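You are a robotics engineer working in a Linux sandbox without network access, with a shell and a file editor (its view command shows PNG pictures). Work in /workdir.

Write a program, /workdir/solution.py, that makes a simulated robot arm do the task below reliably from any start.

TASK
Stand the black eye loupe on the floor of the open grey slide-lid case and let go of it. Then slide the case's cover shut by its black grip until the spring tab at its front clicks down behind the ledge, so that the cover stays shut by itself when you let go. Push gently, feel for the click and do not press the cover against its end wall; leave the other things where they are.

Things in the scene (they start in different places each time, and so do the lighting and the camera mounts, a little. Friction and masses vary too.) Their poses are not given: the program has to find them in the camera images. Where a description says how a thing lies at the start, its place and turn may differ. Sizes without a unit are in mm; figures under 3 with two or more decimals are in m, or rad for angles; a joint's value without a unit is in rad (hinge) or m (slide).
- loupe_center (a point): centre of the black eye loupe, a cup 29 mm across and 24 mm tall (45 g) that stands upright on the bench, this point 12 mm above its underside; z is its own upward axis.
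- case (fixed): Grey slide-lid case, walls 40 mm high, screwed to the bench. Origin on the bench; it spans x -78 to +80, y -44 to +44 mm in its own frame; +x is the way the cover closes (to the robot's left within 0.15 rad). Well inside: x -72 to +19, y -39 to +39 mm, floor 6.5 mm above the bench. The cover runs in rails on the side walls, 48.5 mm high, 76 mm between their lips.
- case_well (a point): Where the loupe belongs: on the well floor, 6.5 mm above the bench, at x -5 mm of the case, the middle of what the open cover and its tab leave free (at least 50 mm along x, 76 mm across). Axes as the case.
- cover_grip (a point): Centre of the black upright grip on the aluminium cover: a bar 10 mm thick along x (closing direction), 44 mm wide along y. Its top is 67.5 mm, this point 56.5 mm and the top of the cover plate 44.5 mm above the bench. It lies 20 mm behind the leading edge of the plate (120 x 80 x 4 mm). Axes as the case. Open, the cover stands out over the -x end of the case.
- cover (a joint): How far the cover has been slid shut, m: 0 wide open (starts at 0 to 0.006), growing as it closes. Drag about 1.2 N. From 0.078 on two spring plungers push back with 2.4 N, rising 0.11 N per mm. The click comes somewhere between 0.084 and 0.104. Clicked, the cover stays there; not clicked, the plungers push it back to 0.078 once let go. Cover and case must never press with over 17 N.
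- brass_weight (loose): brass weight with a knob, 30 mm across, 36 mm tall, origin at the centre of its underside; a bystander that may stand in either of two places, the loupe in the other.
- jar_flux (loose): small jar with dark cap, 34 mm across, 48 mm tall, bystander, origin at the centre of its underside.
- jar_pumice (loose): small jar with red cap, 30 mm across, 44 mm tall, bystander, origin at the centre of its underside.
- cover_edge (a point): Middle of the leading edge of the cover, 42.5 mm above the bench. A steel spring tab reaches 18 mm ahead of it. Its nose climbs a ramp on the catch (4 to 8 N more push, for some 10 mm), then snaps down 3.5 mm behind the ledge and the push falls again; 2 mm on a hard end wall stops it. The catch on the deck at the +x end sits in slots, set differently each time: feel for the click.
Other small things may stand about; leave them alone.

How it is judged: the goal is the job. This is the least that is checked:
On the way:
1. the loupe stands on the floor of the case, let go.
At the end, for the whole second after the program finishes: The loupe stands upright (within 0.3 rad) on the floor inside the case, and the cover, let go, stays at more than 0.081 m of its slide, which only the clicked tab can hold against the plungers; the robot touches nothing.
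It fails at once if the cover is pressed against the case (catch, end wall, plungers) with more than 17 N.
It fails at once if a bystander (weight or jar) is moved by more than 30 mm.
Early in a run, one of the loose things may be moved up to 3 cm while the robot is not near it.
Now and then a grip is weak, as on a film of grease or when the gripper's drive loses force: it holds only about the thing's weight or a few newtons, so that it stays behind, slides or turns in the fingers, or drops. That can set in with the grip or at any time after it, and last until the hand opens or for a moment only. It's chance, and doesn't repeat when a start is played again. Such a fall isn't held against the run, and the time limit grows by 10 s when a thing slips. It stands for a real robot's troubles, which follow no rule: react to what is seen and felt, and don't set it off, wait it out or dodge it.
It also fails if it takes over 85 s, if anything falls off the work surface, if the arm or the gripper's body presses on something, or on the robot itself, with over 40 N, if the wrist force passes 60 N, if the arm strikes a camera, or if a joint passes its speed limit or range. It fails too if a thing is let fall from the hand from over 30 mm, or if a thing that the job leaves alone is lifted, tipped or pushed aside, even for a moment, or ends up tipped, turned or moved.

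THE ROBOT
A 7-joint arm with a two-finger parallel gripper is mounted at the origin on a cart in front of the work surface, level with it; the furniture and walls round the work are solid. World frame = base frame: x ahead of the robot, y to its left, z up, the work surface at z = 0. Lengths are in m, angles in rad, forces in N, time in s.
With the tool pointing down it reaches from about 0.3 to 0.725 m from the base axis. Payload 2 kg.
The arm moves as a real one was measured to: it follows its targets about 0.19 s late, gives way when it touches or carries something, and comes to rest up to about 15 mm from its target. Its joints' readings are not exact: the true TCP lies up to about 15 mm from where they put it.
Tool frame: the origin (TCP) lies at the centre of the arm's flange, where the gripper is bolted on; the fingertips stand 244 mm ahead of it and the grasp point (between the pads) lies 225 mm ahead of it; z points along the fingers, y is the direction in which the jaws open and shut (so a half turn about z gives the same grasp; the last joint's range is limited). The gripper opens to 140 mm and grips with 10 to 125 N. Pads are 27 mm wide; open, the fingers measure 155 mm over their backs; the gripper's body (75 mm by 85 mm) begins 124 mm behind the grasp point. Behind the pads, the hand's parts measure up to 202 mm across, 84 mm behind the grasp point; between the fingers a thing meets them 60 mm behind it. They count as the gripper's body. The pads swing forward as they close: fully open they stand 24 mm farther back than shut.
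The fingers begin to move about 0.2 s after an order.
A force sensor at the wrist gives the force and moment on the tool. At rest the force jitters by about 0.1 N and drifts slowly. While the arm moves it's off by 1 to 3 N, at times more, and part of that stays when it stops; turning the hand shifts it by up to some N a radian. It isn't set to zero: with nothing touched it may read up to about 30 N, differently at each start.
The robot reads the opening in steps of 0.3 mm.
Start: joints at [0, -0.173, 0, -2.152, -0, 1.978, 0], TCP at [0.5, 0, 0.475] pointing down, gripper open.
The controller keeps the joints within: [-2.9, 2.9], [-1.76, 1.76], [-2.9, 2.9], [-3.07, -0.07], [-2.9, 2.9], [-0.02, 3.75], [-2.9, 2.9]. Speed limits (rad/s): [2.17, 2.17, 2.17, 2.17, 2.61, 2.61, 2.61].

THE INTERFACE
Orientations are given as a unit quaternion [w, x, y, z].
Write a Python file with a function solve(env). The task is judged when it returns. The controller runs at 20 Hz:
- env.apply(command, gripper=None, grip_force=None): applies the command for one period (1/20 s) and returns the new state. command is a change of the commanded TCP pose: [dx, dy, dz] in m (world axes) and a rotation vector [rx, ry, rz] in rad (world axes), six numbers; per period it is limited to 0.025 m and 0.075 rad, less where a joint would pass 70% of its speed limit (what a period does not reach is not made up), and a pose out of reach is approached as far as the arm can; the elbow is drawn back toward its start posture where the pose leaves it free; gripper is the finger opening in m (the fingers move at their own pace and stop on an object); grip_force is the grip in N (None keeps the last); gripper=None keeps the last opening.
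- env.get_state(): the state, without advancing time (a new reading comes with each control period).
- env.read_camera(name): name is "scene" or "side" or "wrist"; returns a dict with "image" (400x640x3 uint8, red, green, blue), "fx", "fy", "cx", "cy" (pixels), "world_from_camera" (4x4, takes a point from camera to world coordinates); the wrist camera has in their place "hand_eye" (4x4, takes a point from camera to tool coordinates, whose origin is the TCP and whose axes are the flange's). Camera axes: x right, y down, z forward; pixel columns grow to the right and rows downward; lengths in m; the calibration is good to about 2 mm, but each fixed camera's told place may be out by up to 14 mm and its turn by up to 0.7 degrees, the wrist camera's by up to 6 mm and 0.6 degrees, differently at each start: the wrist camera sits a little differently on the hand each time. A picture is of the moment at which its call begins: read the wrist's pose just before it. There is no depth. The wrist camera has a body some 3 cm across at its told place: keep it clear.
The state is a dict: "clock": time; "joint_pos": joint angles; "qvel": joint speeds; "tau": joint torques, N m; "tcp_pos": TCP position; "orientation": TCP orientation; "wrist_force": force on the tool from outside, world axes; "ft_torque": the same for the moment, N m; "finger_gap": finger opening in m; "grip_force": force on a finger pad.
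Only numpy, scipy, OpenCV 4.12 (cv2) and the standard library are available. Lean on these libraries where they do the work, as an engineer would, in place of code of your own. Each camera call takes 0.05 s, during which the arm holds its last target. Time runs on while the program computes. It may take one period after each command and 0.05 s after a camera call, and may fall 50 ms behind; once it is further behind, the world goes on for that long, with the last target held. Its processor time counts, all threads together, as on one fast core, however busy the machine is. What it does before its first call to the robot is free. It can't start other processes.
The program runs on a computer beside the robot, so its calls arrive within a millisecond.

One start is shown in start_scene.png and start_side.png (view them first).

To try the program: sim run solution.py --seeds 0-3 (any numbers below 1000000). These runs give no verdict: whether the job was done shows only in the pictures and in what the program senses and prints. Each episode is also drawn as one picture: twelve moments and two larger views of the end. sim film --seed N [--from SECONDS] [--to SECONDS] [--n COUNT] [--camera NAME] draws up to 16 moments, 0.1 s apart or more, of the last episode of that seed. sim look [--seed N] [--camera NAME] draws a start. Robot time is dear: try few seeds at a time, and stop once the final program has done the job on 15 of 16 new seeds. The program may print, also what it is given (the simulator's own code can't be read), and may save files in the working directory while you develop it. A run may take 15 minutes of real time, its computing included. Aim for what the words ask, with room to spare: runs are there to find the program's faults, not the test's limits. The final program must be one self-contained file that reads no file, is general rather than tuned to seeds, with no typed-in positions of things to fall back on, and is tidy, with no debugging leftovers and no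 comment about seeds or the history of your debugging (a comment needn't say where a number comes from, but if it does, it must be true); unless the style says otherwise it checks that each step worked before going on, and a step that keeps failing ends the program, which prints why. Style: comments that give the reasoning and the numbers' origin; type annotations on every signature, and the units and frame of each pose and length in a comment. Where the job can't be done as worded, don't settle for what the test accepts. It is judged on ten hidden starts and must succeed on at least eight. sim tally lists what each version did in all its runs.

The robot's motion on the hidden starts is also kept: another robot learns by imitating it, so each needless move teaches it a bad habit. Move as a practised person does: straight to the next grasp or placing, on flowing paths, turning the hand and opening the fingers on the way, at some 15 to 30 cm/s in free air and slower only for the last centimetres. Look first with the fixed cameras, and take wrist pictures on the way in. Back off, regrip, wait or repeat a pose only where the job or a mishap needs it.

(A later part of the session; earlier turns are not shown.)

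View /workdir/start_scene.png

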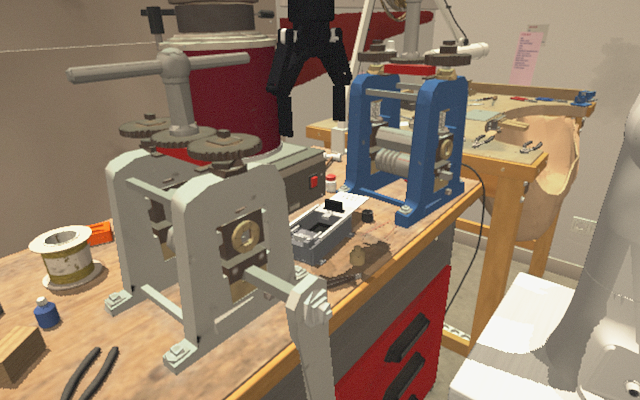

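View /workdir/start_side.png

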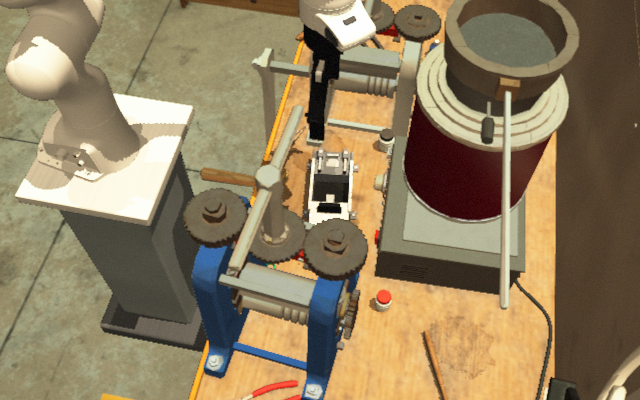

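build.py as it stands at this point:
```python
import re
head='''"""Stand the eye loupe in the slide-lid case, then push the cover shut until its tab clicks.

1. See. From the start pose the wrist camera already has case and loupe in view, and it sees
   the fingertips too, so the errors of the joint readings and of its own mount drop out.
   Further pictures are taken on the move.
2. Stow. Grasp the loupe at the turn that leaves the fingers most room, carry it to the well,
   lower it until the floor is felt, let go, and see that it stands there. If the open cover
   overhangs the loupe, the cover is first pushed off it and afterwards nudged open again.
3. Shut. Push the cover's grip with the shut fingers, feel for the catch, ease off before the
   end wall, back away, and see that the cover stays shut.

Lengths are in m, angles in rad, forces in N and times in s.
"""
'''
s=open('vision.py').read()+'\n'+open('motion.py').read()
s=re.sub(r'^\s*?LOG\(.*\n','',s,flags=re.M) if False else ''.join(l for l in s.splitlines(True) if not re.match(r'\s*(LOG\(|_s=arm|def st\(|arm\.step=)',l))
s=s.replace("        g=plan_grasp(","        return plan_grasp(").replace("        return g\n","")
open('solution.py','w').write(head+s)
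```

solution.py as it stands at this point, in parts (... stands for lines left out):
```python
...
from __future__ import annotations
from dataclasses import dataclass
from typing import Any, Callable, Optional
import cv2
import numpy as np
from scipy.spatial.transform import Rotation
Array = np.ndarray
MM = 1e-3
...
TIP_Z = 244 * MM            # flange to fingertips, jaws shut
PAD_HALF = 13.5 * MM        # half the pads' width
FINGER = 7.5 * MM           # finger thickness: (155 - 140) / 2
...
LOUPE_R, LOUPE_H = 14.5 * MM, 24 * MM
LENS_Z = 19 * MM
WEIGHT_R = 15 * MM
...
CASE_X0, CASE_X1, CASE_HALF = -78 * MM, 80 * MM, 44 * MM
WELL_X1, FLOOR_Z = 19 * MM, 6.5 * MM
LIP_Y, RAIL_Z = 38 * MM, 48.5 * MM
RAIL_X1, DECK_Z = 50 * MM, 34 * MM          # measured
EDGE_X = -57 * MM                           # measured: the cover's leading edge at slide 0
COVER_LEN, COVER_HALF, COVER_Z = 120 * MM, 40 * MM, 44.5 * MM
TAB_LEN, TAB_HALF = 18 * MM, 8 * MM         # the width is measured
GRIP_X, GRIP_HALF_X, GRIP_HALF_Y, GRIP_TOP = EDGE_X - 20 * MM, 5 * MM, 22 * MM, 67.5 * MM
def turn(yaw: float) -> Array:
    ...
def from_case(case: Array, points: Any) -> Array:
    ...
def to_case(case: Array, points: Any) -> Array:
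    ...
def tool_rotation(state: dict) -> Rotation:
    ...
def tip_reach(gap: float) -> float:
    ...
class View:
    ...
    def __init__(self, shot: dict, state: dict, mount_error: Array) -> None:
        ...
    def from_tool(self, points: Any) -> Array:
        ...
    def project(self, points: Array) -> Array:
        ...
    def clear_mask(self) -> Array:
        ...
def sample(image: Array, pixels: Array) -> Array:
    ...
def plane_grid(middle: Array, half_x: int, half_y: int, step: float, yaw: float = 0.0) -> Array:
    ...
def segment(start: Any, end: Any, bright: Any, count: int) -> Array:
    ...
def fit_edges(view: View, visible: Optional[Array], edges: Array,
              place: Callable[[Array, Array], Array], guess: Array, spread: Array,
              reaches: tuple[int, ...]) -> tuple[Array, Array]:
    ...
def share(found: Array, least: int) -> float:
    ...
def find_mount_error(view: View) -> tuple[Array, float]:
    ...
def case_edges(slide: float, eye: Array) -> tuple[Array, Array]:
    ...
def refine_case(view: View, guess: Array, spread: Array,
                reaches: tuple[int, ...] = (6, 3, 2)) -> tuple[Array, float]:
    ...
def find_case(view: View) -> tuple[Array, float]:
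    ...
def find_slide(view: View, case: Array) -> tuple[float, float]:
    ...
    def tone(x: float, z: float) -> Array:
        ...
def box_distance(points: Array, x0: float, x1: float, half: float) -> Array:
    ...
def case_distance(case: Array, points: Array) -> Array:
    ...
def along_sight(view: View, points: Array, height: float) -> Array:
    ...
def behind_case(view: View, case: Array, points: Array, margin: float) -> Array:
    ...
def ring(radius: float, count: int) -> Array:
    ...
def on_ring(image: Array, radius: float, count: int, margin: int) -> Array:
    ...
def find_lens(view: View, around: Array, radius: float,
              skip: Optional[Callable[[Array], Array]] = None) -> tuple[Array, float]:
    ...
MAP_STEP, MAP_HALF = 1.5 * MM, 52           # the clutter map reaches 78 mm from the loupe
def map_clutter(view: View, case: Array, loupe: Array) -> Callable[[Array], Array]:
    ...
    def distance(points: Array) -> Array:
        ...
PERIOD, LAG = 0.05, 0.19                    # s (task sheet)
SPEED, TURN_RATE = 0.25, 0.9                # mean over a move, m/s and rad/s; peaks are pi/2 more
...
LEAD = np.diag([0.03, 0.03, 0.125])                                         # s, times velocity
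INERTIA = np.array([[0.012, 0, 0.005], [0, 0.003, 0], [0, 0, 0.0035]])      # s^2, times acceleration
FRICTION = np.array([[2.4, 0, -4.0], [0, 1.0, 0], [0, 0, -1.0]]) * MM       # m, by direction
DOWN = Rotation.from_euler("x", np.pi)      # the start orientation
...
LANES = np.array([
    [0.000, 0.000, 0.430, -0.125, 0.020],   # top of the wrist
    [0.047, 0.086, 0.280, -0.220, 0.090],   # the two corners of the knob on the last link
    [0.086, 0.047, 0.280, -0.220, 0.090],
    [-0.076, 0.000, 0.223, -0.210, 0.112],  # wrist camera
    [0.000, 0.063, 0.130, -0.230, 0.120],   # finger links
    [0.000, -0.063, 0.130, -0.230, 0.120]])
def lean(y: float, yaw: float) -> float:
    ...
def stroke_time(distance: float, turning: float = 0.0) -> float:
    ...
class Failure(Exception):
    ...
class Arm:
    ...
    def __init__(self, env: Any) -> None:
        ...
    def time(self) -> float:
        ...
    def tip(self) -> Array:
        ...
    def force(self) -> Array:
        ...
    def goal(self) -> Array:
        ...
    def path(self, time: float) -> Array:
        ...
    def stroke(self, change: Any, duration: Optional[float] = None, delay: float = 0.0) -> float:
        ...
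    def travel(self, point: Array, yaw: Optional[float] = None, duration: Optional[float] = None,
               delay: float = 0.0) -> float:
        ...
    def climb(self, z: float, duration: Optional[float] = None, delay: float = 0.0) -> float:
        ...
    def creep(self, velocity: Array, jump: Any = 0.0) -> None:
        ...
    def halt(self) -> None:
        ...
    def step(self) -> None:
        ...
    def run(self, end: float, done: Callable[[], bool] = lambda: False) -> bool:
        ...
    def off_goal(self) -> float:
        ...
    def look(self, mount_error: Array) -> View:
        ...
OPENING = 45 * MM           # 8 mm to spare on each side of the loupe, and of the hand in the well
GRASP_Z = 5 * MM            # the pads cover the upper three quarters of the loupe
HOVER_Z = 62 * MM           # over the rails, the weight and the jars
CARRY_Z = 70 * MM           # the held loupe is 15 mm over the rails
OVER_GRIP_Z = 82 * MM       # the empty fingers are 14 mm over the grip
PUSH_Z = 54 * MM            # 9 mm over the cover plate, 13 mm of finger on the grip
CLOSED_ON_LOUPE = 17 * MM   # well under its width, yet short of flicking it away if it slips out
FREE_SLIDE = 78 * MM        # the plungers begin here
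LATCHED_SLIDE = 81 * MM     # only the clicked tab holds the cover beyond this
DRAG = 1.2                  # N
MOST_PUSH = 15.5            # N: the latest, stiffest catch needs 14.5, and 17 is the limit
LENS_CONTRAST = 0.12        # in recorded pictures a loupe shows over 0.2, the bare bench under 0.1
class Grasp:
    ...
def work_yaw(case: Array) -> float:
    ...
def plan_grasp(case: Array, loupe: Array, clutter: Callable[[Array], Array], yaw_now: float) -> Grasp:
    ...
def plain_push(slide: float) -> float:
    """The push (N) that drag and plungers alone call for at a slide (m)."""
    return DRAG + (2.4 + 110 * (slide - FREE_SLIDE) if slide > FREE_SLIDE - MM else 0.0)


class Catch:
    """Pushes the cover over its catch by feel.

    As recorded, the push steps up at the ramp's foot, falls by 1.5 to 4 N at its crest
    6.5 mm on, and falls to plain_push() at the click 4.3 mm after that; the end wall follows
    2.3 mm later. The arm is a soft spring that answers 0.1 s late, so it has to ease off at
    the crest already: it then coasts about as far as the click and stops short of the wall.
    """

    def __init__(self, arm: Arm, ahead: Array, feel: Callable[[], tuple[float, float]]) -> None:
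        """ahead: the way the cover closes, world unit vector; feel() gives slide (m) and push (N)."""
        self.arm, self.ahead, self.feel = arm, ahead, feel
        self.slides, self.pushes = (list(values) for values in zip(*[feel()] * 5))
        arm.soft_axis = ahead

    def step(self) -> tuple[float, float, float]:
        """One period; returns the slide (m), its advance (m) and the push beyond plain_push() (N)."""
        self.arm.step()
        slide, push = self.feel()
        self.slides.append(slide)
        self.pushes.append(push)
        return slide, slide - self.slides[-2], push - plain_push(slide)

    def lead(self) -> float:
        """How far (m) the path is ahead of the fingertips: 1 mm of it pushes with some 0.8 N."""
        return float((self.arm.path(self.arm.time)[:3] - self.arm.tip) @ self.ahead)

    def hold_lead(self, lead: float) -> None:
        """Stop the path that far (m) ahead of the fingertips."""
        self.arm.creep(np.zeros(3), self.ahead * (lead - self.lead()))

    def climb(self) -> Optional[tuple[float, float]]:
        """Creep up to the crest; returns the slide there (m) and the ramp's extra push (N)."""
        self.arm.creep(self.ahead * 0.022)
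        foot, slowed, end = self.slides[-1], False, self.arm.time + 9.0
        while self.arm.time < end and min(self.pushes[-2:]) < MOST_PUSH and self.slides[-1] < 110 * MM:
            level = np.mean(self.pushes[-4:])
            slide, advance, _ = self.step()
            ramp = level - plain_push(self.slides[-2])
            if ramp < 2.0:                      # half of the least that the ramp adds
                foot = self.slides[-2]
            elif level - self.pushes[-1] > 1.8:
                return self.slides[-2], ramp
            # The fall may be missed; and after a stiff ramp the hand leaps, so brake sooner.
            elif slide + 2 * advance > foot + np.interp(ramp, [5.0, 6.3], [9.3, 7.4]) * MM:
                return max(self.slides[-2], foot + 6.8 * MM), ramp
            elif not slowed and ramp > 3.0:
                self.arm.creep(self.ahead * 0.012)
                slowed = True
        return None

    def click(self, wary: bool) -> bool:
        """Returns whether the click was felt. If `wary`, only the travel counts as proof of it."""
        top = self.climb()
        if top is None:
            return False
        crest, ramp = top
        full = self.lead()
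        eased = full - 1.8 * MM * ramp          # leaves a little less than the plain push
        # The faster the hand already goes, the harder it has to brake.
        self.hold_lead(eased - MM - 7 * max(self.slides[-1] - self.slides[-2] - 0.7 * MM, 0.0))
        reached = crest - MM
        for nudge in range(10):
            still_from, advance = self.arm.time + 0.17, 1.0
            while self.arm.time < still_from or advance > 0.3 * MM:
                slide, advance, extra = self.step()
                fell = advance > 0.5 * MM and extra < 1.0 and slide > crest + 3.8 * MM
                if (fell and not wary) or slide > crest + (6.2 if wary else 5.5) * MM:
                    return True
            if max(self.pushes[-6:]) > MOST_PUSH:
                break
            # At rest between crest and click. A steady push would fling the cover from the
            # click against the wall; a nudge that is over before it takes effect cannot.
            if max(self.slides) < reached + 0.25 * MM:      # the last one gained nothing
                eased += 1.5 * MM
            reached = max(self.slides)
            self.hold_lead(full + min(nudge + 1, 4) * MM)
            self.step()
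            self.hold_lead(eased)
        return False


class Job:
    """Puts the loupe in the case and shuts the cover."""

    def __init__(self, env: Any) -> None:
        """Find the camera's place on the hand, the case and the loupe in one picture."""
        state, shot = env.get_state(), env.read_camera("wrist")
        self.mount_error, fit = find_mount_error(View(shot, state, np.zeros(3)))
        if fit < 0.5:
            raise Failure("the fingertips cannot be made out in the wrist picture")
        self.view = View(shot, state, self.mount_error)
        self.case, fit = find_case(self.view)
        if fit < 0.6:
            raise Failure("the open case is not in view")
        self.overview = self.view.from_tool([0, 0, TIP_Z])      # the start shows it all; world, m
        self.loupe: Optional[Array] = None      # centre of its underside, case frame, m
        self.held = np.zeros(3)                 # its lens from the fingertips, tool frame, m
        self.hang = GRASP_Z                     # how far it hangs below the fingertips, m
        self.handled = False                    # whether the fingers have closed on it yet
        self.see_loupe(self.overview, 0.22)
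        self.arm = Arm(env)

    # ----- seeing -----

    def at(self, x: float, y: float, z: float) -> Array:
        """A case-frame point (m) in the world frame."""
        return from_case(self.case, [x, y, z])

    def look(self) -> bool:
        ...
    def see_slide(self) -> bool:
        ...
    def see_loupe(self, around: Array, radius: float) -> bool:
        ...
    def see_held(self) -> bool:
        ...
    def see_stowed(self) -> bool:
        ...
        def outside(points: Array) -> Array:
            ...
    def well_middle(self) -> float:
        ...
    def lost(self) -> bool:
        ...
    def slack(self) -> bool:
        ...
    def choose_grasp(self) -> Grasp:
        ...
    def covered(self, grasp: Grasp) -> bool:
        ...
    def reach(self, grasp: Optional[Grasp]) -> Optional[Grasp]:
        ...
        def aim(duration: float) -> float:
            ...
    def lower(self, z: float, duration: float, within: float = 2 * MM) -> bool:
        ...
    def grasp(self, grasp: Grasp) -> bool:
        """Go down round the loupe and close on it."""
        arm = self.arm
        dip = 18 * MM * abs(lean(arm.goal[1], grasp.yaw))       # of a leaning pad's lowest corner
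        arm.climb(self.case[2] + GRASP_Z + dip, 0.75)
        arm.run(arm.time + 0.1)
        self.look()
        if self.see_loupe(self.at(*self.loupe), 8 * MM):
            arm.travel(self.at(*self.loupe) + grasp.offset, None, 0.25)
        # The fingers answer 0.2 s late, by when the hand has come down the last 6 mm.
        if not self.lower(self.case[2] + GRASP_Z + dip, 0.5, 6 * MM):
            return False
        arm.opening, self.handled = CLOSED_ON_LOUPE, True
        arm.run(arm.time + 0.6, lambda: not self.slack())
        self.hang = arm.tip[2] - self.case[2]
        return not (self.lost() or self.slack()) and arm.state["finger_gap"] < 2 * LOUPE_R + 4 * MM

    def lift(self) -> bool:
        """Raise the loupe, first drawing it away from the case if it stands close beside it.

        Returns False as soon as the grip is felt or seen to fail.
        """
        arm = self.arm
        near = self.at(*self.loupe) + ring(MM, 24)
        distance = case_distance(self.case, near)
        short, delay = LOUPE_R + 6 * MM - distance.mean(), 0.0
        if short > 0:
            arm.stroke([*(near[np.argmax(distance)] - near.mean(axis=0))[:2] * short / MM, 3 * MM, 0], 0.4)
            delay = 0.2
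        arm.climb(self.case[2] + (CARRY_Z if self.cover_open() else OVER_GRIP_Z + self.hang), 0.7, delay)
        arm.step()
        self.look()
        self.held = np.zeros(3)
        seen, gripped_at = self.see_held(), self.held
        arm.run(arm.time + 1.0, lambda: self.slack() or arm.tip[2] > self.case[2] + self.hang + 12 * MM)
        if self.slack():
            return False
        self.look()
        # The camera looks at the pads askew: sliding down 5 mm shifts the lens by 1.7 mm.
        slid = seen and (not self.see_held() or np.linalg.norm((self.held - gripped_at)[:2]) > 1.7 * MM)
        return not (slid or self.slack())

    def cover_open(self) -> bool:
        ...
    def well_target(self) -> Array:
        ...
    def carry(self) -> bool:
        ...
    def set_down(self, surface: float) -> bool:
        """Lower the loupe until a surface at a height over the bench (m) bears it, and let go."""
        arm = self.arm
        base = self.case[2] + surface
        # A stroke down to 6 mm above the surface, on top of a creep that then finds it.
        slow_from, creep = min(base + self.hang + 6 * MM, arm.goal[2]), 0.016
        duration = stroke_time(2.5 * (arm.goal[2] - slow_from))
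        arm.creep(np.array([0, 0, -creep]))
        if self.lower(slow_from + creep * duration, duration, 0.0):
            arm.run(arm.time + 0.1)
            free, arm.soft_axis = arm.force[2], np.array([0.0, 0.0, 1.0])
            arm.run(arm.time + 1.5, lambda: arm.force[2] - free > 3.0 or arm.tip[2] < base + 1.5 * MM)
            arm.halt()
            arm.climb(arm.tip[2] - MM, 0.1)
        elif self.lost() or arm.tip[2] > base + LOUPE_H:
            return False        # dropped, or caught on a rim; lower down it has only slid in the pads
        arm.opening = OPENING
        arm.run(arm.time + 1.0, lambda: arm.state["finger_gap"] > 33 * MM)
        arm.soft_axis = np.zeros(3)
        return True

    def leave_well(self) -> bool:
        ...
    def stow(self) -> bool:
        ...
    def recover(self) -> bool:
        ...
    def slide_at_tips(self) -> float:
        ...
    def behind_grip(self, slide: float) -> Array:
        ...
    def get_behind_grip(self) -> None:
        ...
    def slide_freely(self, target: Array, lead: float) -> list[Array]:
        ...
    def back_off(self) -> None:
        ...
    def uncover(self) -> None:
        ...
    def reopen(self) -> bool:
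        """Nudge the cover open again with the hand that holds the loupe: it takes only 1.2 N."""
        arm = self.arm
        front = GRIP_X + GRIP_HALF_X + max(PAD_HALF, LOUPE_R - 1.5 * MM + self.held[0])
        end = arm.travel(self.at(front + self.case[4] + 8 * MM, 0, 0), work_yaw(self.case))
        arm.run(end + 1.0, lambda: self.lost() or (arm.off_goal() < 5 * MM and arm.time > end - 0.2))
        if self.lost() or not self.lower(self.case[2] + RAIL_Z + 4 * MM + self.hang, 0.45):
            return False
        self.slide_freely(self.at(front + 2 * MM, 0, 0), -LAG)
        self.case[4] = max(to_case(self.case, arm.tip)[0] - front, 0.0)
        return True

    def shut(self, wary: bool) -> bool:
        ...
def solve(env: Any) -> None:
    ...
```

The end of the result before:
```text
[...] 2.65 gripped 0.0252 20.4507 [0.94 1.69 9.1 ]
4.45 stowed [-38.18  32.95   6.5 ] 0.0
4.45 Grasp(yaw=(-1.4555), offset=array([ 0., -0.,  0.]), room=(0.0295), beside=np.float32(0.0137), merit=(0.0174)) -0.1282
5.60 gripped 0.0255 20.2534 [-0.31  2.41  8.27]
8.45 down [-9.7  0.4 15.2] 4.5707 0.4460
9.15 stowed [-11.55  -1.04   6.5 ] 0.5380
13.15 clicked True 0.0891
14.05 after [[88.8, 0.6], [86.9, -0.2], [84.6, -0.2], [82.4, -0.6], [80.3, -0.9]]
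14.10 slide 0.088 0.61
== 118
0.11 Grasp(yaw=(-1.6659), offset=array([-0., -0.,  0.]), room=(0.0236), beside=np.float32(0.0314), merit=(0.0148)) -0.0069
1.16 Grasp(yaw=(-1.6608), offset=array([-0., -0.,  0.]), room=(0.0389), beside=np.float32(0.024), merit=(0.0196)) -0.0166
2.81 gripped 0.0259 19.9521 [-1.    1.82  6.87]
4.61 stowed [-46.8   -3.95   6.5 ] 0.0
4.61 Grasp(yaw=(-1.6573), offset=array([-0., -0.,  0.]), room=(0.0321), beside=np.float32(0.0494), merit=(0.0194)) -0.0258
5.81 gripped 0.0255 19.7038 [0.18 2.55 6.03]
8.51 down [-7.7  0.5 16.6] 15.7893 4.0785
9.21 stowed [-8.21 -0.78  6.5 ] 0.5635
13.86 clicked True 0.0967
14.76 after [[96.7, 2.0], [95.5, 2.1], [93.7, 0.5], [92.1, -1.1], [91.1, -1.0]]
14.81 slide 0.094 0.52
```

```bash
cd /workdir; export OMP_NUM_THREADS=1; python3 - <<'P'
import pickle,re,numpy as np
from scipy.spatial.transform import Rotation as R
for s in [104,111,13,19,32,34,116,118,101,103,106,113,114,100,102,105,107]:
    log,pics,L=pickle.load(open(f'data/run_{s}.pkl','rb'))
    g=[l for l in L if ' gripped' in l][-1];d=[l for l in L if ' down' in l][-1]
    def z(t):
        st=min((l[0] for l in log),key=lambda x:abs(x['clock']-t));return (st['tcp_pos']+R.from_quat(np.roll(st['orientation'],-1)).apply([0,0,.244]))[2]*1e3
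    print(s,'abs %.1f'%(z(float(d.split()[0]))-z(float(g.split()[0]))-6.5),'cur %.1f'%float(d.split()[-1]),'F %.1f'%float(d.split()[-2]))
P
```

```text
104 abs -0.2 cur 0.5 F 5.7
111 abs -0.4 cur -2.2 F 11.0
13 abs 2.9 cur 2.5 F 3.4
19 abs -0.4 cur -2.1 F 7.7
32 abs -0.5 cur -2.5 F 9.7
34 abs -0.5 cur 1.9 F 9.1
116 abs 0.9 cur 0.4 F 4.6
118 abs -0.4 cur 4.1 F 15.8
101 abs -0.2 cur 0.9 F 7.4
103 abs -0.4 cur 2.3 F 11.8
106 abs -0.2 cur 0.2 F 9.4
113 abs 0.8 cur -0.6 F 6.6
114 abs -0.1 cur -2.3 F 3.0
100 abs -0.5 cur -1.1 F 14.6
102 abs -0.4 cur -1.3 F 9.4
105 abs -0.2 cur -1.3 F 7.0
107 abs -0.3 cur 0.4 F 15.4
```

```bash
cd /workdir; export OMP_NUM_THREADS=1; python3 - <<'P'
def rep(f,pairs):
    s=open(f).read()
    for a,b in pairs:
        assert a in s,a
        s=s.replace(a,b)
    open(f,'w').write(s)
rep('motion.py',[
("        self.hang = GRASP_Z                     # how far it hangs below the fingertips, m\n        self.handled = False                    # whether the fingers have closed on it yet\n",
 "        self.taken_at = self.case[2] + GRASP_Z  # world z of the fingertips when they took it, m\n        self.handled = False                    # whether they have closed on it yet\n"),
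("        self.hang = arm.tip[2] - self.case[2]\n","        self.taken_at = arm.tip[2]\n"),
("""    # ----- seeing -----
""","""    @property
    def hang(self) -> float:
        \"\"\"How far the held loupe's underside is below the fingertips, m.\"\"\"
        return self.taken_at - self.case[2]

    # ----- seeing -----
"""),
("arm.tip[2] > self.case[2] + self.hang + 12 * MM","arm.tip[2] > self.taken_at + 12 * MM"),
("min(base + self.hang + 6 * MM, arm.goal[2])","min(self.taken_at + surface + 6 * MM, arm.goal[2])"),
("self.lower(self.case[2] + RAIL_Z + 4 * MM + self.hang, 0.45)","self.lower(self.taken_at + RAIL_Z + 4 * MM, 0.45)"),
])
P
python3 build.py; sed -n '/^class Catch/,$p' solution.py
```

```text
class Catch:
    """Pushes the cover over its catch by feel.

    As recorded, the push steps up at the ramp's foot, falls by 1.5 to 4 N at its crest
    6.5 mm on, and falls to plain_push() at the click 4.3 mm after that; the end wall follows
    2.3 mm later. The arm is a soft spring that answers 0.1 s late, so it has to ease off at
    the crest already: it then coasts about as far as the click and stops short of the wall.
    """

    def __init__(self, arm: Arm, ahead: Array, feel: Callable[[], tuple[float, float]]) -> None:
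        """ahead: the way the cover closes, world unit vector; feel() gives slide (m) and push (N)."""
        self.arm, self.ahead, self.feel = arm, ahead, feel
        self.slides, self.pushes = (list(values) for values in zip(*[feel()] * 5))
        arm.soft_axis = ahead

    def step(self) -> tuple[float, float, float]:
        """One period; returns the slide (m), its advance (m) and the push beyond plain_push() (N)."""
        self.arm.step()
        slide, push = self.feel()
        self.slides.append(slide)
        self.pushes.append(push)
        return slide, slide - self.slides[-2], push - plain_push(slide)

    def lead(self) -> float:
        """How far (m) the path is ahead of the fingertips: 1 mm of it pushes with some 0.8 N."""
        return float((self.arm.path(self.arm.time)[:3] - self.arm.tip) @ self.ahead)

    def hold_lead(self, lead: float) -> None:
        """Stop the path that far (m) ahead of the fingertips."""
        self.arm.creep(np.zeros(3), self.ahead * (lead - self.lead()))

    def climb(self) -> Optional[tuple[float, float]]:
        """Creep up to the crest; returns the slide there (m) and the ramp's extra push (N)."""
        self.arm.creep(self.ahead * 0.022)
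        foot, slowed, end = self.slides[-1], False, self.arm.time + 9.0
        while self.arm.time < end and min(self.pushes[-2:]) < MOST_PUSH and self.slides[-1] < 110 * MM:
            level = np.mean(self.pushes[-4:])
            slide, advance, _ = self.step()
            ramp = level - plain_push(self.slides[-2])
            if ramp < 2.0:                      # half of the least that the ramp adds
                foot = self.slides[-2]
            elif level - self.pushes[-1] > 1.8:
                return self.slides[-2], ramp
            # The fall may be missed; and after a stiff ramp the hand leaps, so brake sooner.
            elif slide + 2 * advance > foot + np.interp(ramp, [5.0, 6.3], [9.3, 7.4]) * MM:
                return max(self.slides[-2], foot + 6.8 * MM), ramp
            elif not slowed and ramp > 3.0:
                self.arm.creep(self.ahead * 0.012)
                slowed = True
        return None

    def click(self, wary: bool) -> bool:
        """Returns whether the click was felt. If `wary`, only the travel counts as proof of it."""
        top = self.climb()
        if top is None:
            return False
        crest, ramp = top
        full = self.lead()
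        eased = full - 1.8 * MM * ramp          # leaves a little less than the plain push
        # The faster the hand already goes, the harder it has to brake.
        self.hold_lead(eased - MM - 7 * max(self.slides[-1] - self.slides[-2] - 0.7 * MM, 0.0))
        reached = crest - MM
        for nudge in range(10):
            still_from, advance = self.arm.time + 0.17, 1.0
            while self.arm.time < still_from or advance > 0.3 * MM:
                slide, advance, extra = self.step()
                fell = advance > 0.5 * MM and extra < 1.0 and slide > crest + 3.8 * MM
                if (fell and not wary) or slide > crest + (6.2 if wary else 5.5) * MM:
                    return True
            if max(self.pushes[-6:]) > MOST_PUSH:
                break
            # At rest between crest and click. A steady push would fling the cover from the
            # click against the wall; a nudge that is over before it takes effect cannot.
            if max(self.slides) < reached + 0.25 * MM:      # the last one gained nothing
                eased += 1.5 * MM
            reached = max(self.slides)
            self.hold_lead(full + min(nudge + 1, 4) * MM)
            self.step()
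            self.hold_lead(eased)
        return False


class Job:
    """Puts the loupe in the case and shuts the cover."""

    def __init__(self, env: Any) -> None:
        """Find the camera's place on the hand, the case and the loupe in one picture."""
        state, shot = env.get_state(), env.read_camera("wrist")
        self.mount_error, fit = find_mount_error(View(shot, state, np.zeros(3)))
        if fit < 0.5:
            raise Failure("the fingertips cannot be made out in the wrist picture")
        self.view = View(shot, state, self.mount_error)
        self.case, fit = find_case(self.view)
        if fit < 0.6:
            raise Failure("the open case is not in view")
        self.overview = self.view.from_tool([0, 0, TIP_Z])      # the start shows it all; world, m
        self.loupe: Optional[Array] = None      # centre of its underside, case frame, m
        self.held = np.zeros(3)                 # its lens from the fingertips, tool frame, m
        self.taken_at = self.case[2] + GRASP_Z  # world z of the fingertips when they took it, m
        self.handled = False                    # whether they have closed on it yet
        self.see_loupe(self.overview, 0.22)
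        self.arm = Arm(env)

    @property
    def hang(self) -> float:
        """How far the held loupe's underside is below the fingertips, m."""
        return self.taken_at - self.case[2]

    # ----- seeing -----

    def at(self, x: float, y: float, z: float) -> Array:
        """A case-frame point (m) in the world frame."""
        return from_case(self.case, [x, y, z])

    def look(self) -> bool:
        """Take a picture on the move; returns whether enough of the case showed to update its pose."""
        self.view = self.arm.look(self.mount_error)
        # A cover that has been pushed is less well known, and hides the edges that give the height.
        height, slide = (1.5 * MM, 0.3 * MM) if self.cover_open() else (0.3 * MM, 2 * MM)
        case, fit = refine_case(self.view, self.case, np.array([2 * MM, 2 * MM, height, 0.01, slide]))
        if fit > 0.55:
            self.case = case
        self.arm.step()
        return fit > 0.55

    def see_slide(self) -> bool:
        """Take a picture and update the cover's slide; returns whether its grip was made out."""
        self.view = self.arm.look(self.mount_error)
        slide, contrast = find_slide(self.view, self.case)
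        if contrast > 0.08:
            self.case[4] = slide
        return contrast > 0.08

    def see_loupe(self, around: Array, radius: float) -> bool:
        """Update the loupe's place on the bench from the last picture, within `radius` of a
        world point (m)."""
        view = self.view
        place, contrast = find_lens(view, np.append(around[:2], self.case[2]), radius,
                                    lambda points: behind_case(view, self.case, points, 0.0))
        lens = view.project(place + [0, 0, LENS_Z] + ring(7 * MM, 8))[None]
        seen = contrast > LENS_CONTRAST and sample(view.clear_mask(), lens).min() > 0.5
        if seen:
            self.loupe = to_case(self.case, place)
        return bool(seen)

    def see_held(self) -> bool:
        """Update where the loupe's lens sits in the fingers from the last picture."""
        tips = self.view.from_tool([0, 0, TIP_Z])
        place, contrast = find_lens(self.view, tips - [0, 0, self.hang], 15 * MM)
        if contrast > LENS_CONTRAST:
            self.held = (place + [0, 0, LENS_Z] - tips) @ self.view.tool
        return contrast > LENS_CONTRAST

    def see_stowed(self) -> bool:
        """Whether the last picture shows the loupe standing on the floor of the well."""
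        def outside(points: Array) -> Array:
            """Which lens positions (world, m) are not in the well, or lie behind the tab."""
            at_rim = to_case(self.case, along_sight(self.view, points, self.case[2] + COVER_Z))
            return ((box_distance(to_case(self.case, points), CASE_X0, WELL_X1, LIP_Y) > -10 * MM)
                    | (box_distance(at_rim, CASE_X0, EDGE_X + self.case[4] + TAB_LEN, TAB_HALF) < 2 * MM))

        middle = self.at(self.well_middle() - 5 * MM, 0, FLOOR_Z)
        place, contrast = find_lens(self.view, middle, 30 * MM, outside)
        return contrast > 2 * LENS_CONTRAST     # against the dark floor all of the lens has to show

    def well_middle(self) -> float:
        """Case x (m) half way between the tab's nose and the far end of the well."""
        return (EDGE_X + self.case[4] + TAB_LEN + WELL_X1) / 2

    def lost(self) -> bool:
        """Whether fingers that should hold the loupe have closed further than it would let them."""
        return self.arm.opening == CLOSED_ON_LOUPE and self.arm.state["finger_gap"] < CLOSED_ON_LOUPE + 3 * MM

    def slack(self) -> bool:
        """Whether the pads have lost most of their grip."""
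        return self.arm.state["grip_force"] < 0.4 * self.arm.grip

    # ----- the loupe -----

    def choose_grasp(self) -> Grasp:
        """Plan the grasp from the last picture."""
        loupe = self.at(*self.loupe)
        return plan_grasp(self.case, loupe, map_clutter(self.view, self.case, loupe), self.arm.goal[3])

    def covered(self, grasp: Grasp) -> bool:
        """Whether the cover's overhang leaves the fingers no room at the loupe."""
        return grasp.room < 3 * MM and self.loupe[0] < CASE_X0 - 20 * MM and self.case[4] < FREE_SLIDE - 6 * MM

    def reach(self, grasp: Optional[Grasp]) -> Optional[Grasp]:
        """Bring the open fingers over the loupe, following it in pictures on the way.

        Without a grasp the loupe has yet to be seen, where the cover's overhang was: the
        fingers then stay wide, out of the camera's way.
        """
        arm, planned_for = self.arm, self.loupe
        unseen = np.array([(EDGE_X - COVER_LEN + CASE_X0) / 2, COVER_HALF / 2, 0.0])    # case frame, m

        def aim(duration: float) -> float:
            """Steer to the latest estimate within `duration` (s); returns when that ends (s)."""
            arm.opening = OPENING if grasp else 0.11
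            if grasp is None:
                return arm.travel(self.at(*unseen), None, duration)
            return arm.travel(self.at(*self.loupe) + grasp.offset, grasp.yaw, duration)

        hover = self.at(*(self.loupe if grasp else unseen)) + [0, 0, HOVER_Z]
        end = aim(stroke_time(np.linalg.norm(hover - arm.tip), grasp.yaw - arm.goal[3] if grasp else 0.0))
        arm.climb(self.case[2] + HOVER_Z, end - arm.time if arm.tip[2] > self.case[2] + HOVER_Z else 0.4)
        while arm.time < end + (1.5 if grasp else 0.5):
            arm.run(min(arm.time + 0.25, max(end - 0.35, arm.time + 0.01)))
            self.look()
            around, radius = (self.loupe, 40 * MM) if grasp else (unseen, 58 * MM)
            seen = self.see_loupe(self.at(*around), radius)
            # Plan anew if it has only now been found, or has been moved.
            if seen and (grasp is None or np.linalg.norm(self.loupe - planned_for) > 8 * MM):
                grasp, planned_for = self.choose_grasp(), self.loupe
                if self.covered(grasp):
                    return None
                end = max(end, arm.time + max(0.5, stroke_time(0.0, grasp.yaw - arm.goal[3])))
            aim(max(end - arm.time, 0.3))
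            # Where there is room, the way down begins before the hand has quite arrived.
            if seen and arm.time > end - 0.25 and arm.off_goal() < np.clip(
                    min(grasp.room, max(grasp.beside, 9 * MM)) - 3 * MM, 2 * MM, 18 * MM):
                return grasp
        return None

    def lower(self, z: float, duration: float, within: float = 2 * MM) -> bool:
        """Move down to `within` (m) of world height z (m).

        Stops and returns False if something is in the way, or the loupe drops from the hand.
        """
        arm = self.arm
        free, end = arm.force, arm.climb(z, duration)
        while arm.time < end + 1.0 and arm.tip[2] > z + within:
            arm.step()
            # 6 N is twice what moving alone puts on the sensor.
            if arm.force[2] - free[2] > 6.0 or self.lost():
                arm.halt()
                arm.climb(arm.tip[2], 0.1)
                return False
        return True

    def grasp(self, grasp: Grasp) -> bool:
        """Go down round the loupe and close on it."""
        arm = self.arm
        dip = 18 * MM * abs(lean(arm.goal[1], grasp.yaw))       # of a leaning pad's lowest corner
        arm.climb(self.case[2] + GRASP_Z + dip, 0.75)
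        arm.run(arm.time + 0.1)
        self.look()
        if self.see_loupe(self.at(*self.loupe), 8 * MM):
            arm.travel(self.at(*self.loupe) + grasp.offset, None, 0.25)
        # The fingers answer 0.2 s late, by when the hand has come down the last 6 mm.
        if not self.lower(self.case[2] + GRASP_Z + dip, 0.5, 6 * MM):
            return False
        arm.opening, self.handled = CLOSED_ON_LOUPE, True
        arm.run(arm.time + 0.6, lambda: not self.slack())
        self.taken_at = arm.tip[2]
        return not (self.lost() or self.slack()) and arm.state["finger_gap"] < 2 * LOUPE_R + 4 * MM

    def lift(self) -> bool:
        """Raise the loupe, first drawing it away from the case if it stands close beside it.

        Returns False as soon as the grip is felt or seen to fail.
        """
        arm = self.arm
        near = self.at(*self.loupe) + ring(MM, 24)
        distance = case_distance(self.case, near)
        short, delay = LOUPE_R + 6 * MM - distance.mean(), 0.0
        if short > 0:
            arm.stroke([*(near[np.argmax(distance)] - near.mean(axis=0))[:2] * short / MM, 3 * MM, 0], 0.4)
            delay = 0.2
        arm.climb(self.case[2] + (CARRY_Z if self.cover_open() else OVER_GRIP_Z + self.hang), 0.7, delay)
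        arm.step()
        self.look()
        self.held = np.zeros(3)
        seen, gripped_at = self.see_held(), self.held
        arm.run(arm.time + 1.0, lambda: self.slack() or arm.tip[2] > self.taken_at + 12 * MM)
        if self.slack():
            return False
        self.look()
        # The camera looks at the pads askew: sliding down 5 mm shifts the lens by 1.7 mm.
        slid = seen and (not self.see_held() or np.linalg.norm((self.held - gripped_at)[:2]) > 1.7 * MM)
        return not (slid or self.slack())

    def cover_open(self) -> bool:
        """Whether the cover leaves the hand room enough in the well."""
        return self.case[4] < 10 * MM

    def well_target(self) -> Array:
        """Where the fingertips go (world, m) to have pads and loupe in the middle of the well."""
        return self.at(self.well_middle(), 0, 0) - turn(work_yaw(self.case))[:, 0] * self.held[0] / 2

    def carry(self) -> bool:
        """Bring the loupe over the well, in a curve round the grip if it starts behind it."""
        arm = self.arm
        x, y, _ = to_case(self.case, arm.goal[:3])
        end = arm.time
        if x < GRIP_X + 20 * MM and abs(y) > GRIP_HALF_Y:
            end = arm.travel(self.at(self.well_middle(), y, 0), work_yaw(self.case))
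        delay = 0.4 * (end - arm.time)
        end = max(end, arm.travel(self.well_target(), work_yaw(self.case), None, delay))
        arm.run(end - 0.15, self.lost)
        while arm.time < end + 2.0 and not self.lost():
            fresh = self.look()
            self.see_held()
            arm.travel(self.well_target(), work_yaw(self.case), 0.3)
            if (fresh or arm.time > end + 0.4) and arm.off_goal() < 10 * MM:
                return True
        return False

    def set_down(self, surface: float) -> bool:
        """Lower the loupe until a surface at a height over the bench (m) bears it, and let go."""
        arm = self.arm
        base = self.case[2] + surface
        # A stroke down to 6 mm above the surface, on top of a creep that then finds it.
        slow_from, creep = min(self.taken_at + surface + 6 * MM, arm.goal[2]), 0.016
        duration = stroke_time(2.5 * (arm.goal[2] - slow_from))
        arm.creep(np.array([0, 0, -creep]))
        if self.lower(slow_from + creep * duration, duration, 0.0):
            arm.run(arm.time + 0.1)
            free, arm.soft_axis = arm.force[2], np.array([0.0, 0.0, 1.0])
            arm.run(arm.time + 1.5,
                    lambda: arm.force[2] - free > 3.0 or arm.tip[2] < base + 1.5 * MM or self.lost())
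            arm.halt()
            arm.climb(arm.tip[2] - MM, 0.1)
        elif self.lost() or arm.tip[2] > base + LOUPE_H:
            return False        # dropped, or caught on a rim; lower down it has only slid in the pads
        arm.opening = OPENING
        arm.run(arm.time + 1.0, lambda: arm.state["finger_gap"] > 33 * MM)
        arm.soft_axis = np.zeros(3)
        return True

    def leave_well(self) -> bool:
        """Rise out of the well, and see that the loupe stands in it."""
        arm = self.arm
        arm.climb(self.case[2] + OVER_GRIP_Z, 0.65)
        arm.run(arm.time + 1.5, lambda: arm.tip[2] > self.case[2] + 27 * MM)
        self.look()
        return self.see_stowed()

    def stow(self) -> bool:
        """One try at moving the loupe into the well."""
        grasp = None if self.loupe is None else self.choose_grasp()
        if grasp is None or self.covered(grasp):
            self.uncover()
            grasp = None if self.loupe is None else plan_grasp(
                self.case, self.at(*self.loupe), lambda points: np.ones(len(points)), self.arm.goal[3])
        grasp = self.reach(grasp)
        if grasp is None:
            return False
        if not (self.grasp(grasp) and self.lift()):
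            # Only once the hand is at rest does it show whether the loupe is still in it.
            self.arm.halt()
            if self.arm.opening == CLOSED_ON_LOUPE and not self.arm.run(self.arm.time + 2 * LAG, self.lost):
                self.set_down(0.0)
            return False
        if not (self.cover_open() or self.reopen()):
            return False
        for _ in range(3):
            if self.carry() and self.set_down(FLOOR_Z):
                return self.leave_well()
            if self.lost():
                return False
            self.arm.run(self.arm.climb(self.case[2] + CARRY_Z))
        raise Failure("the loupe does not go into the well")

    def recover(self) -> bool:
        """After a mishap, find the loupe again; returns whether it already stands in the well."""
        arm = self.arm
        arm.halt()
        arm.opening = OPENING
        arm.run(arm.time + 0.5, lambda: arm.state["finger_gap"] > 33 * MM)
        arm.run(arm.climb(max(arm.goal[2], self.case[2] + HOVER_Z), 0.6) + LAG)
        self.loupe = None
        for from_above in (False, True):
            if from_above:
                # Out from under the mills' handles first, and only then up.
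                arm.run(arm.climb(self.case[2] + OVER_GRIP_Z + 10 * MM, 0.4))
                end = arm.travel(self.overview, 0.0)
                arm.run(arm.time + 0.6 * (end - arm.time))
                arm.opening = 0.14
                arm.run(max(end, arm.climb(self.overview[2])) + LAG)
                self.see_slide()
            self.look()
            if self.see_stowed():
                return True
            if self.see_loupe(arm.tip, 0.22 if from_above else 58 * MM):
                break
        return False

    # ----- the cover -----

    def slide_at_tips(self) -> float:
        """The slide (m) at which the back of the grip would touch the fingers."""
        axis = tool_rotation(self.arm.state).apply([0, 0, -1]) @ turn(self.case[3])
        x, _, z = to_case(self.case, self.arm.tip)
        overhang = max(axis[0], 0.0) * (GRIP_TOP - z)       # leaning fingers meet the grip's top first
        return x + overhang + PAD_HALF + GRIP_HALF_X - GRIP_X

    def behind_grip(self, slide: float) -> Array:
        """Where upright fingertips are (world, m) when they touch the back of the grip at a slide (m)."""
        return self.at(GRIP_X + slide - GRIP_HALF_X - PAD_HALF, 0, PUSH_Z)

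    def get_behind_grip(self) -> None:
        """Close the fingers and bring them down just behind the cover's grip."""
        arm = self.arm
        arm.opening = 0.0
        for _ in range(2):
            target = self.behind_grip(self.case[4] - 11 * MM)
            end = arm.travel(target, work_yaw(self.case))
            arm.climb(self.case[2] + OVER_GRIP_Z, max(end - arm.time, 0.6))
            arm.run(end + 1.0, lambda: arm.off_goal() < 22 * MM and arm.time > end - 0.15)
            if self.lower(target[2], 0.5, 8 * MM):
                return
            arm.run(arm.climb(self.case[2] + OVER_GRIP_Z, 0.4) + LAG)
            self.see_slide()
        raise Failure("something keeps the fingers from getting behind the grip")

    def slide_freely(self, target: Array, lead: float) -> list[Array]:
        """Push the cover until `lead` (s) before the fingertips reach `target` (world, m).

        Returns the wrist forces (N) on the way. Only drag should be felt here.
        """
        arm = self.arm
        forces, along = [arm.force], turn(self.case[3])[:, 0]
        end = arm.travel(target, duration=0.3 + np.linalg.norm((target - arm.tip)[:2]) / 0.1)
        while arm.time < end - lead:
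            arm.step()
            forces.append(arm.force)
            if min(abs((force - forces[0]) @ along) for force in forces[-2:]) > 7.0:
                self.back_off()
                raise Failure("the cover is blocked")
        return forces

    def back_off(self) -> None:
        """Take the push off the cover and rise clear of it."""
        arm = self.arm
        ahead = turn(self.case[3])[:, 0]
        arm.halt()
        arm.creep(np.zeros(3), -ahead * max((arm.goal[:3] - arm.tip) @ ahead, 0.0))
        arm.stroke([*(-ahead * 14 * MM), 0], 0.4)
        arm.run(arm.climb(self.case[2] + OVER_GRIP_Z + 10 * MM, 0.6, 0.2) + 0.1)
        arm.soft_axis = np.zeros(3)

    def uncover(self) -> None:
        """Slide the cover's overhang off the loupe; as far as it goes if the loupe is unseen."""
        if self.loupe is None and self.handled:
            raise Failure("the loupe slipped and is not to be seen upright; it may lie on its side")
        if self.loupe is None and not self.cover_open():
            raise Failure("the loupe is not to be seen, not under the cover's overhang either")
        slide = FREE_SLIDE
        if self.loupe is not None:
            slide = np.clip(self.loupe[0] + 35 * MM - (EDGE_X - COVER_LEN), self.case[4] + 10 * MM, slide)
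        self.get_behind_grip()
        self.slide_freely(self.behind_grip(slide), -LAG)
        self.case[4] = min(self.slide_at_tips(), FREE_SLIDE)

    def reopen(self) -> bool:
        """Nudge the cover open again with the hand that holds the loupe: it takes only 1.2 N."""
        arm = self.arm
        front = GRIP_X + GRIP_HALF_X + max(PAD_HALF, LOUPE_R - 1.5 * MM + self.held[0])
        end = arm.travel(self.at(front + self.case[4] + 8 * MM, 0, 0), work_yaw(self.case))
        arm.run(end + 1.0, lambda: self.lost() or (arm.off_goal() < 5 * MM and arm.time > end - 0.2))
        if self.lost() or not self.lower(self.taken_at + RAIL_Z + 4 * MM, 0.45):
            return False
        self.slide_freely(self.at(front + 2 * MM, 0, 0), -LAG)
        self.case[4] = max(to_case(self.case, arm.tip)[0] - front, 0.0)
        return True

    def shut(self, wary: bool) -> bool:
        """One try at shutting the cover; returns whether it is seen to stay shut."""
        arm = self.arm
        self.get_behind_grip()
        ahead = turn(self.case[3])[:, 0]
        # The earliest ramp begins at a slide of 72 mm. The sensor's offset is read just before.
        if self.case[4] < 50 * MM:
            zero = -np.median(self.slide_freely(self.behind_grip(62 * MM), 0.25)[-8:], axis=0) @ ahead - DRAG
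        else:
            arm.run(arm.time + 0.2)
            zero = -arm.force @ ahead
        clicked = Catch(arm, ahead, lambda: (self.slide_at_tips(), -arm.force @ ahead - zero)).click(wary)
        self.back_off()
        if not self.see_slide():
            return clicked
        return self.case[4] > LATCHED_SLIDE


def solve(env: Any) -> None:
    """Stow the loupe, then shut the cover; a step that keeps failing ends the program."""
    try:
        job = Job(env)
        if not any(job.stow() or job.recover() for _ in range(5)):
            raise Failure("five tries did not get the loupe to stand in the well")
        if not any(job.shut(wary=attempt > 0) for attempt in range(3)):
            raise Failure("the cover does not stay shut")
        print("Done: the loupe is in the case and the cover is latched.")
    except Failure as failure:
        print(f"Stopped: {failure}.")
```

```bash
cd /workdir; export OMP_NUM_THREADS=1; python3 - <<'P'
s=open('motion.py').read()
a="""    the crest already: it then coasts about as far as the click and stops short of the wall.
"""
assert a in s
s=s.replace(a,"""    the crest already: it then coasts about as far as the click, with little left for the wall.
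    The braking figures were tuned on a model of arm and catch fitted to recorded pushes.
""")
a="""                fell = advance"""
s=s.replace(a,"""                # The click: the push falls away where it is due, or the cover is beyond that place.
"""+a)
s=s.replace("self.arm.creep(self.ahead * 0.022)\n","self.arm.creep(self.ahead * 0.022)      # m/s; about half of that on the ramp\n")
open('motion.py','w').write(s)
P
python3 build.py; sim run solution.py --seeds 200-207
```

```text
seed 200: ran (13.35 s, 0.1 s of it while the program computed)
  peaks (forces smoothed over 0.04 s; joint_speed as a share of its limit): {'wrist_N': 13.37, 'joint_speed': 0.48}
  printed:
    Done: the loupe is in the case and the cover is latched.
seed 201: ran (16.52 s, 0.07 s of it while the program computed)
  peaks (forces smoothed over 0.04 s; joint_speed as a share of its limit): {'wrist_N': 9.71, 'joint_speed': 0.61}
  printed:
    Done: the loupe is in the case and the cover is latched.
seed 202: ran (14.6 s, 0.1 s of it while the program computed)
  peaks (forces smoothed over 0.04 s; joint_speed as a share of its limit): {'wrist_N': 10.9, 'joint_speed': 0.64}
  printed:
    Done: the loupe is in the case and the cover is latched.
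seed 203: ran (16.46 s, 0.11 s of it while the program computed)
  peaks (forces smoothed over 0.04 s; joint_speed as a share of its limit): {'wrist_N': 11.81, 'joint_speed': 0.51}
  printed:
    Done: the loupe is in the case and the cover is latched.
seed 204: ran (18.45 s, 0.05 s of it while the program computed)
  peaks (forces smoothed over 0.04 s; joint_speed as a share of its limit): {'wrist_N': 11.53, 'joint_speed': 0.48}
  printed:
    Done: the loupe is in the case and the cover is latched.
seed 205: ran (12.85 s)
  peaks (forces smoothed over 0.04 s; joint_speed as a share of its limit): {'wrist_N': 11.91, 'joint_speed': 0.53}
  printed:
    Done: the loupe is in the case and the cover is latched.
seed 206: ran (12.7 s, 0.05 s of it while the program computed)
  peaks (forces smoothed over 0.04 s; joint_speed as a share of its limit): {'wrist_N': 10.6, 'joint_speed': 0.56}
  printed:
    Done: the loupe is in the case and the cover is latched.
seed 207: ran (12.87 s, 0.07 s of it while the program computed)
  peaks (forces smoothed over 0.04 s; joint_speed as a share of its limit): {'wrist_N': 11.53, 'joint_speed': 0.52}
  printed:
    Done: the loupe is in the case and the cover is latched.
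seed 200 drawn, picture: /workdir/pics/film_55_200.png
seed 201 drawn, picture: /workdir/pics/film_55_201.png
seed 202 drawn, picture: /workdir/pics/film_55_202.png
seed 203 drawn, picture: /workdir/pics/film_55_203.png
seed 204 drawn, picture: /workdir/pics/film_55_204.png
seed 205 drawn, picture: /workdir/pics/film_55_205.png
seed 206 drawn, picture: /workdir/pics/film_55_206.png
seed 207 drawn, picture: /workdir/pics/film_55_207.png
8 run
```

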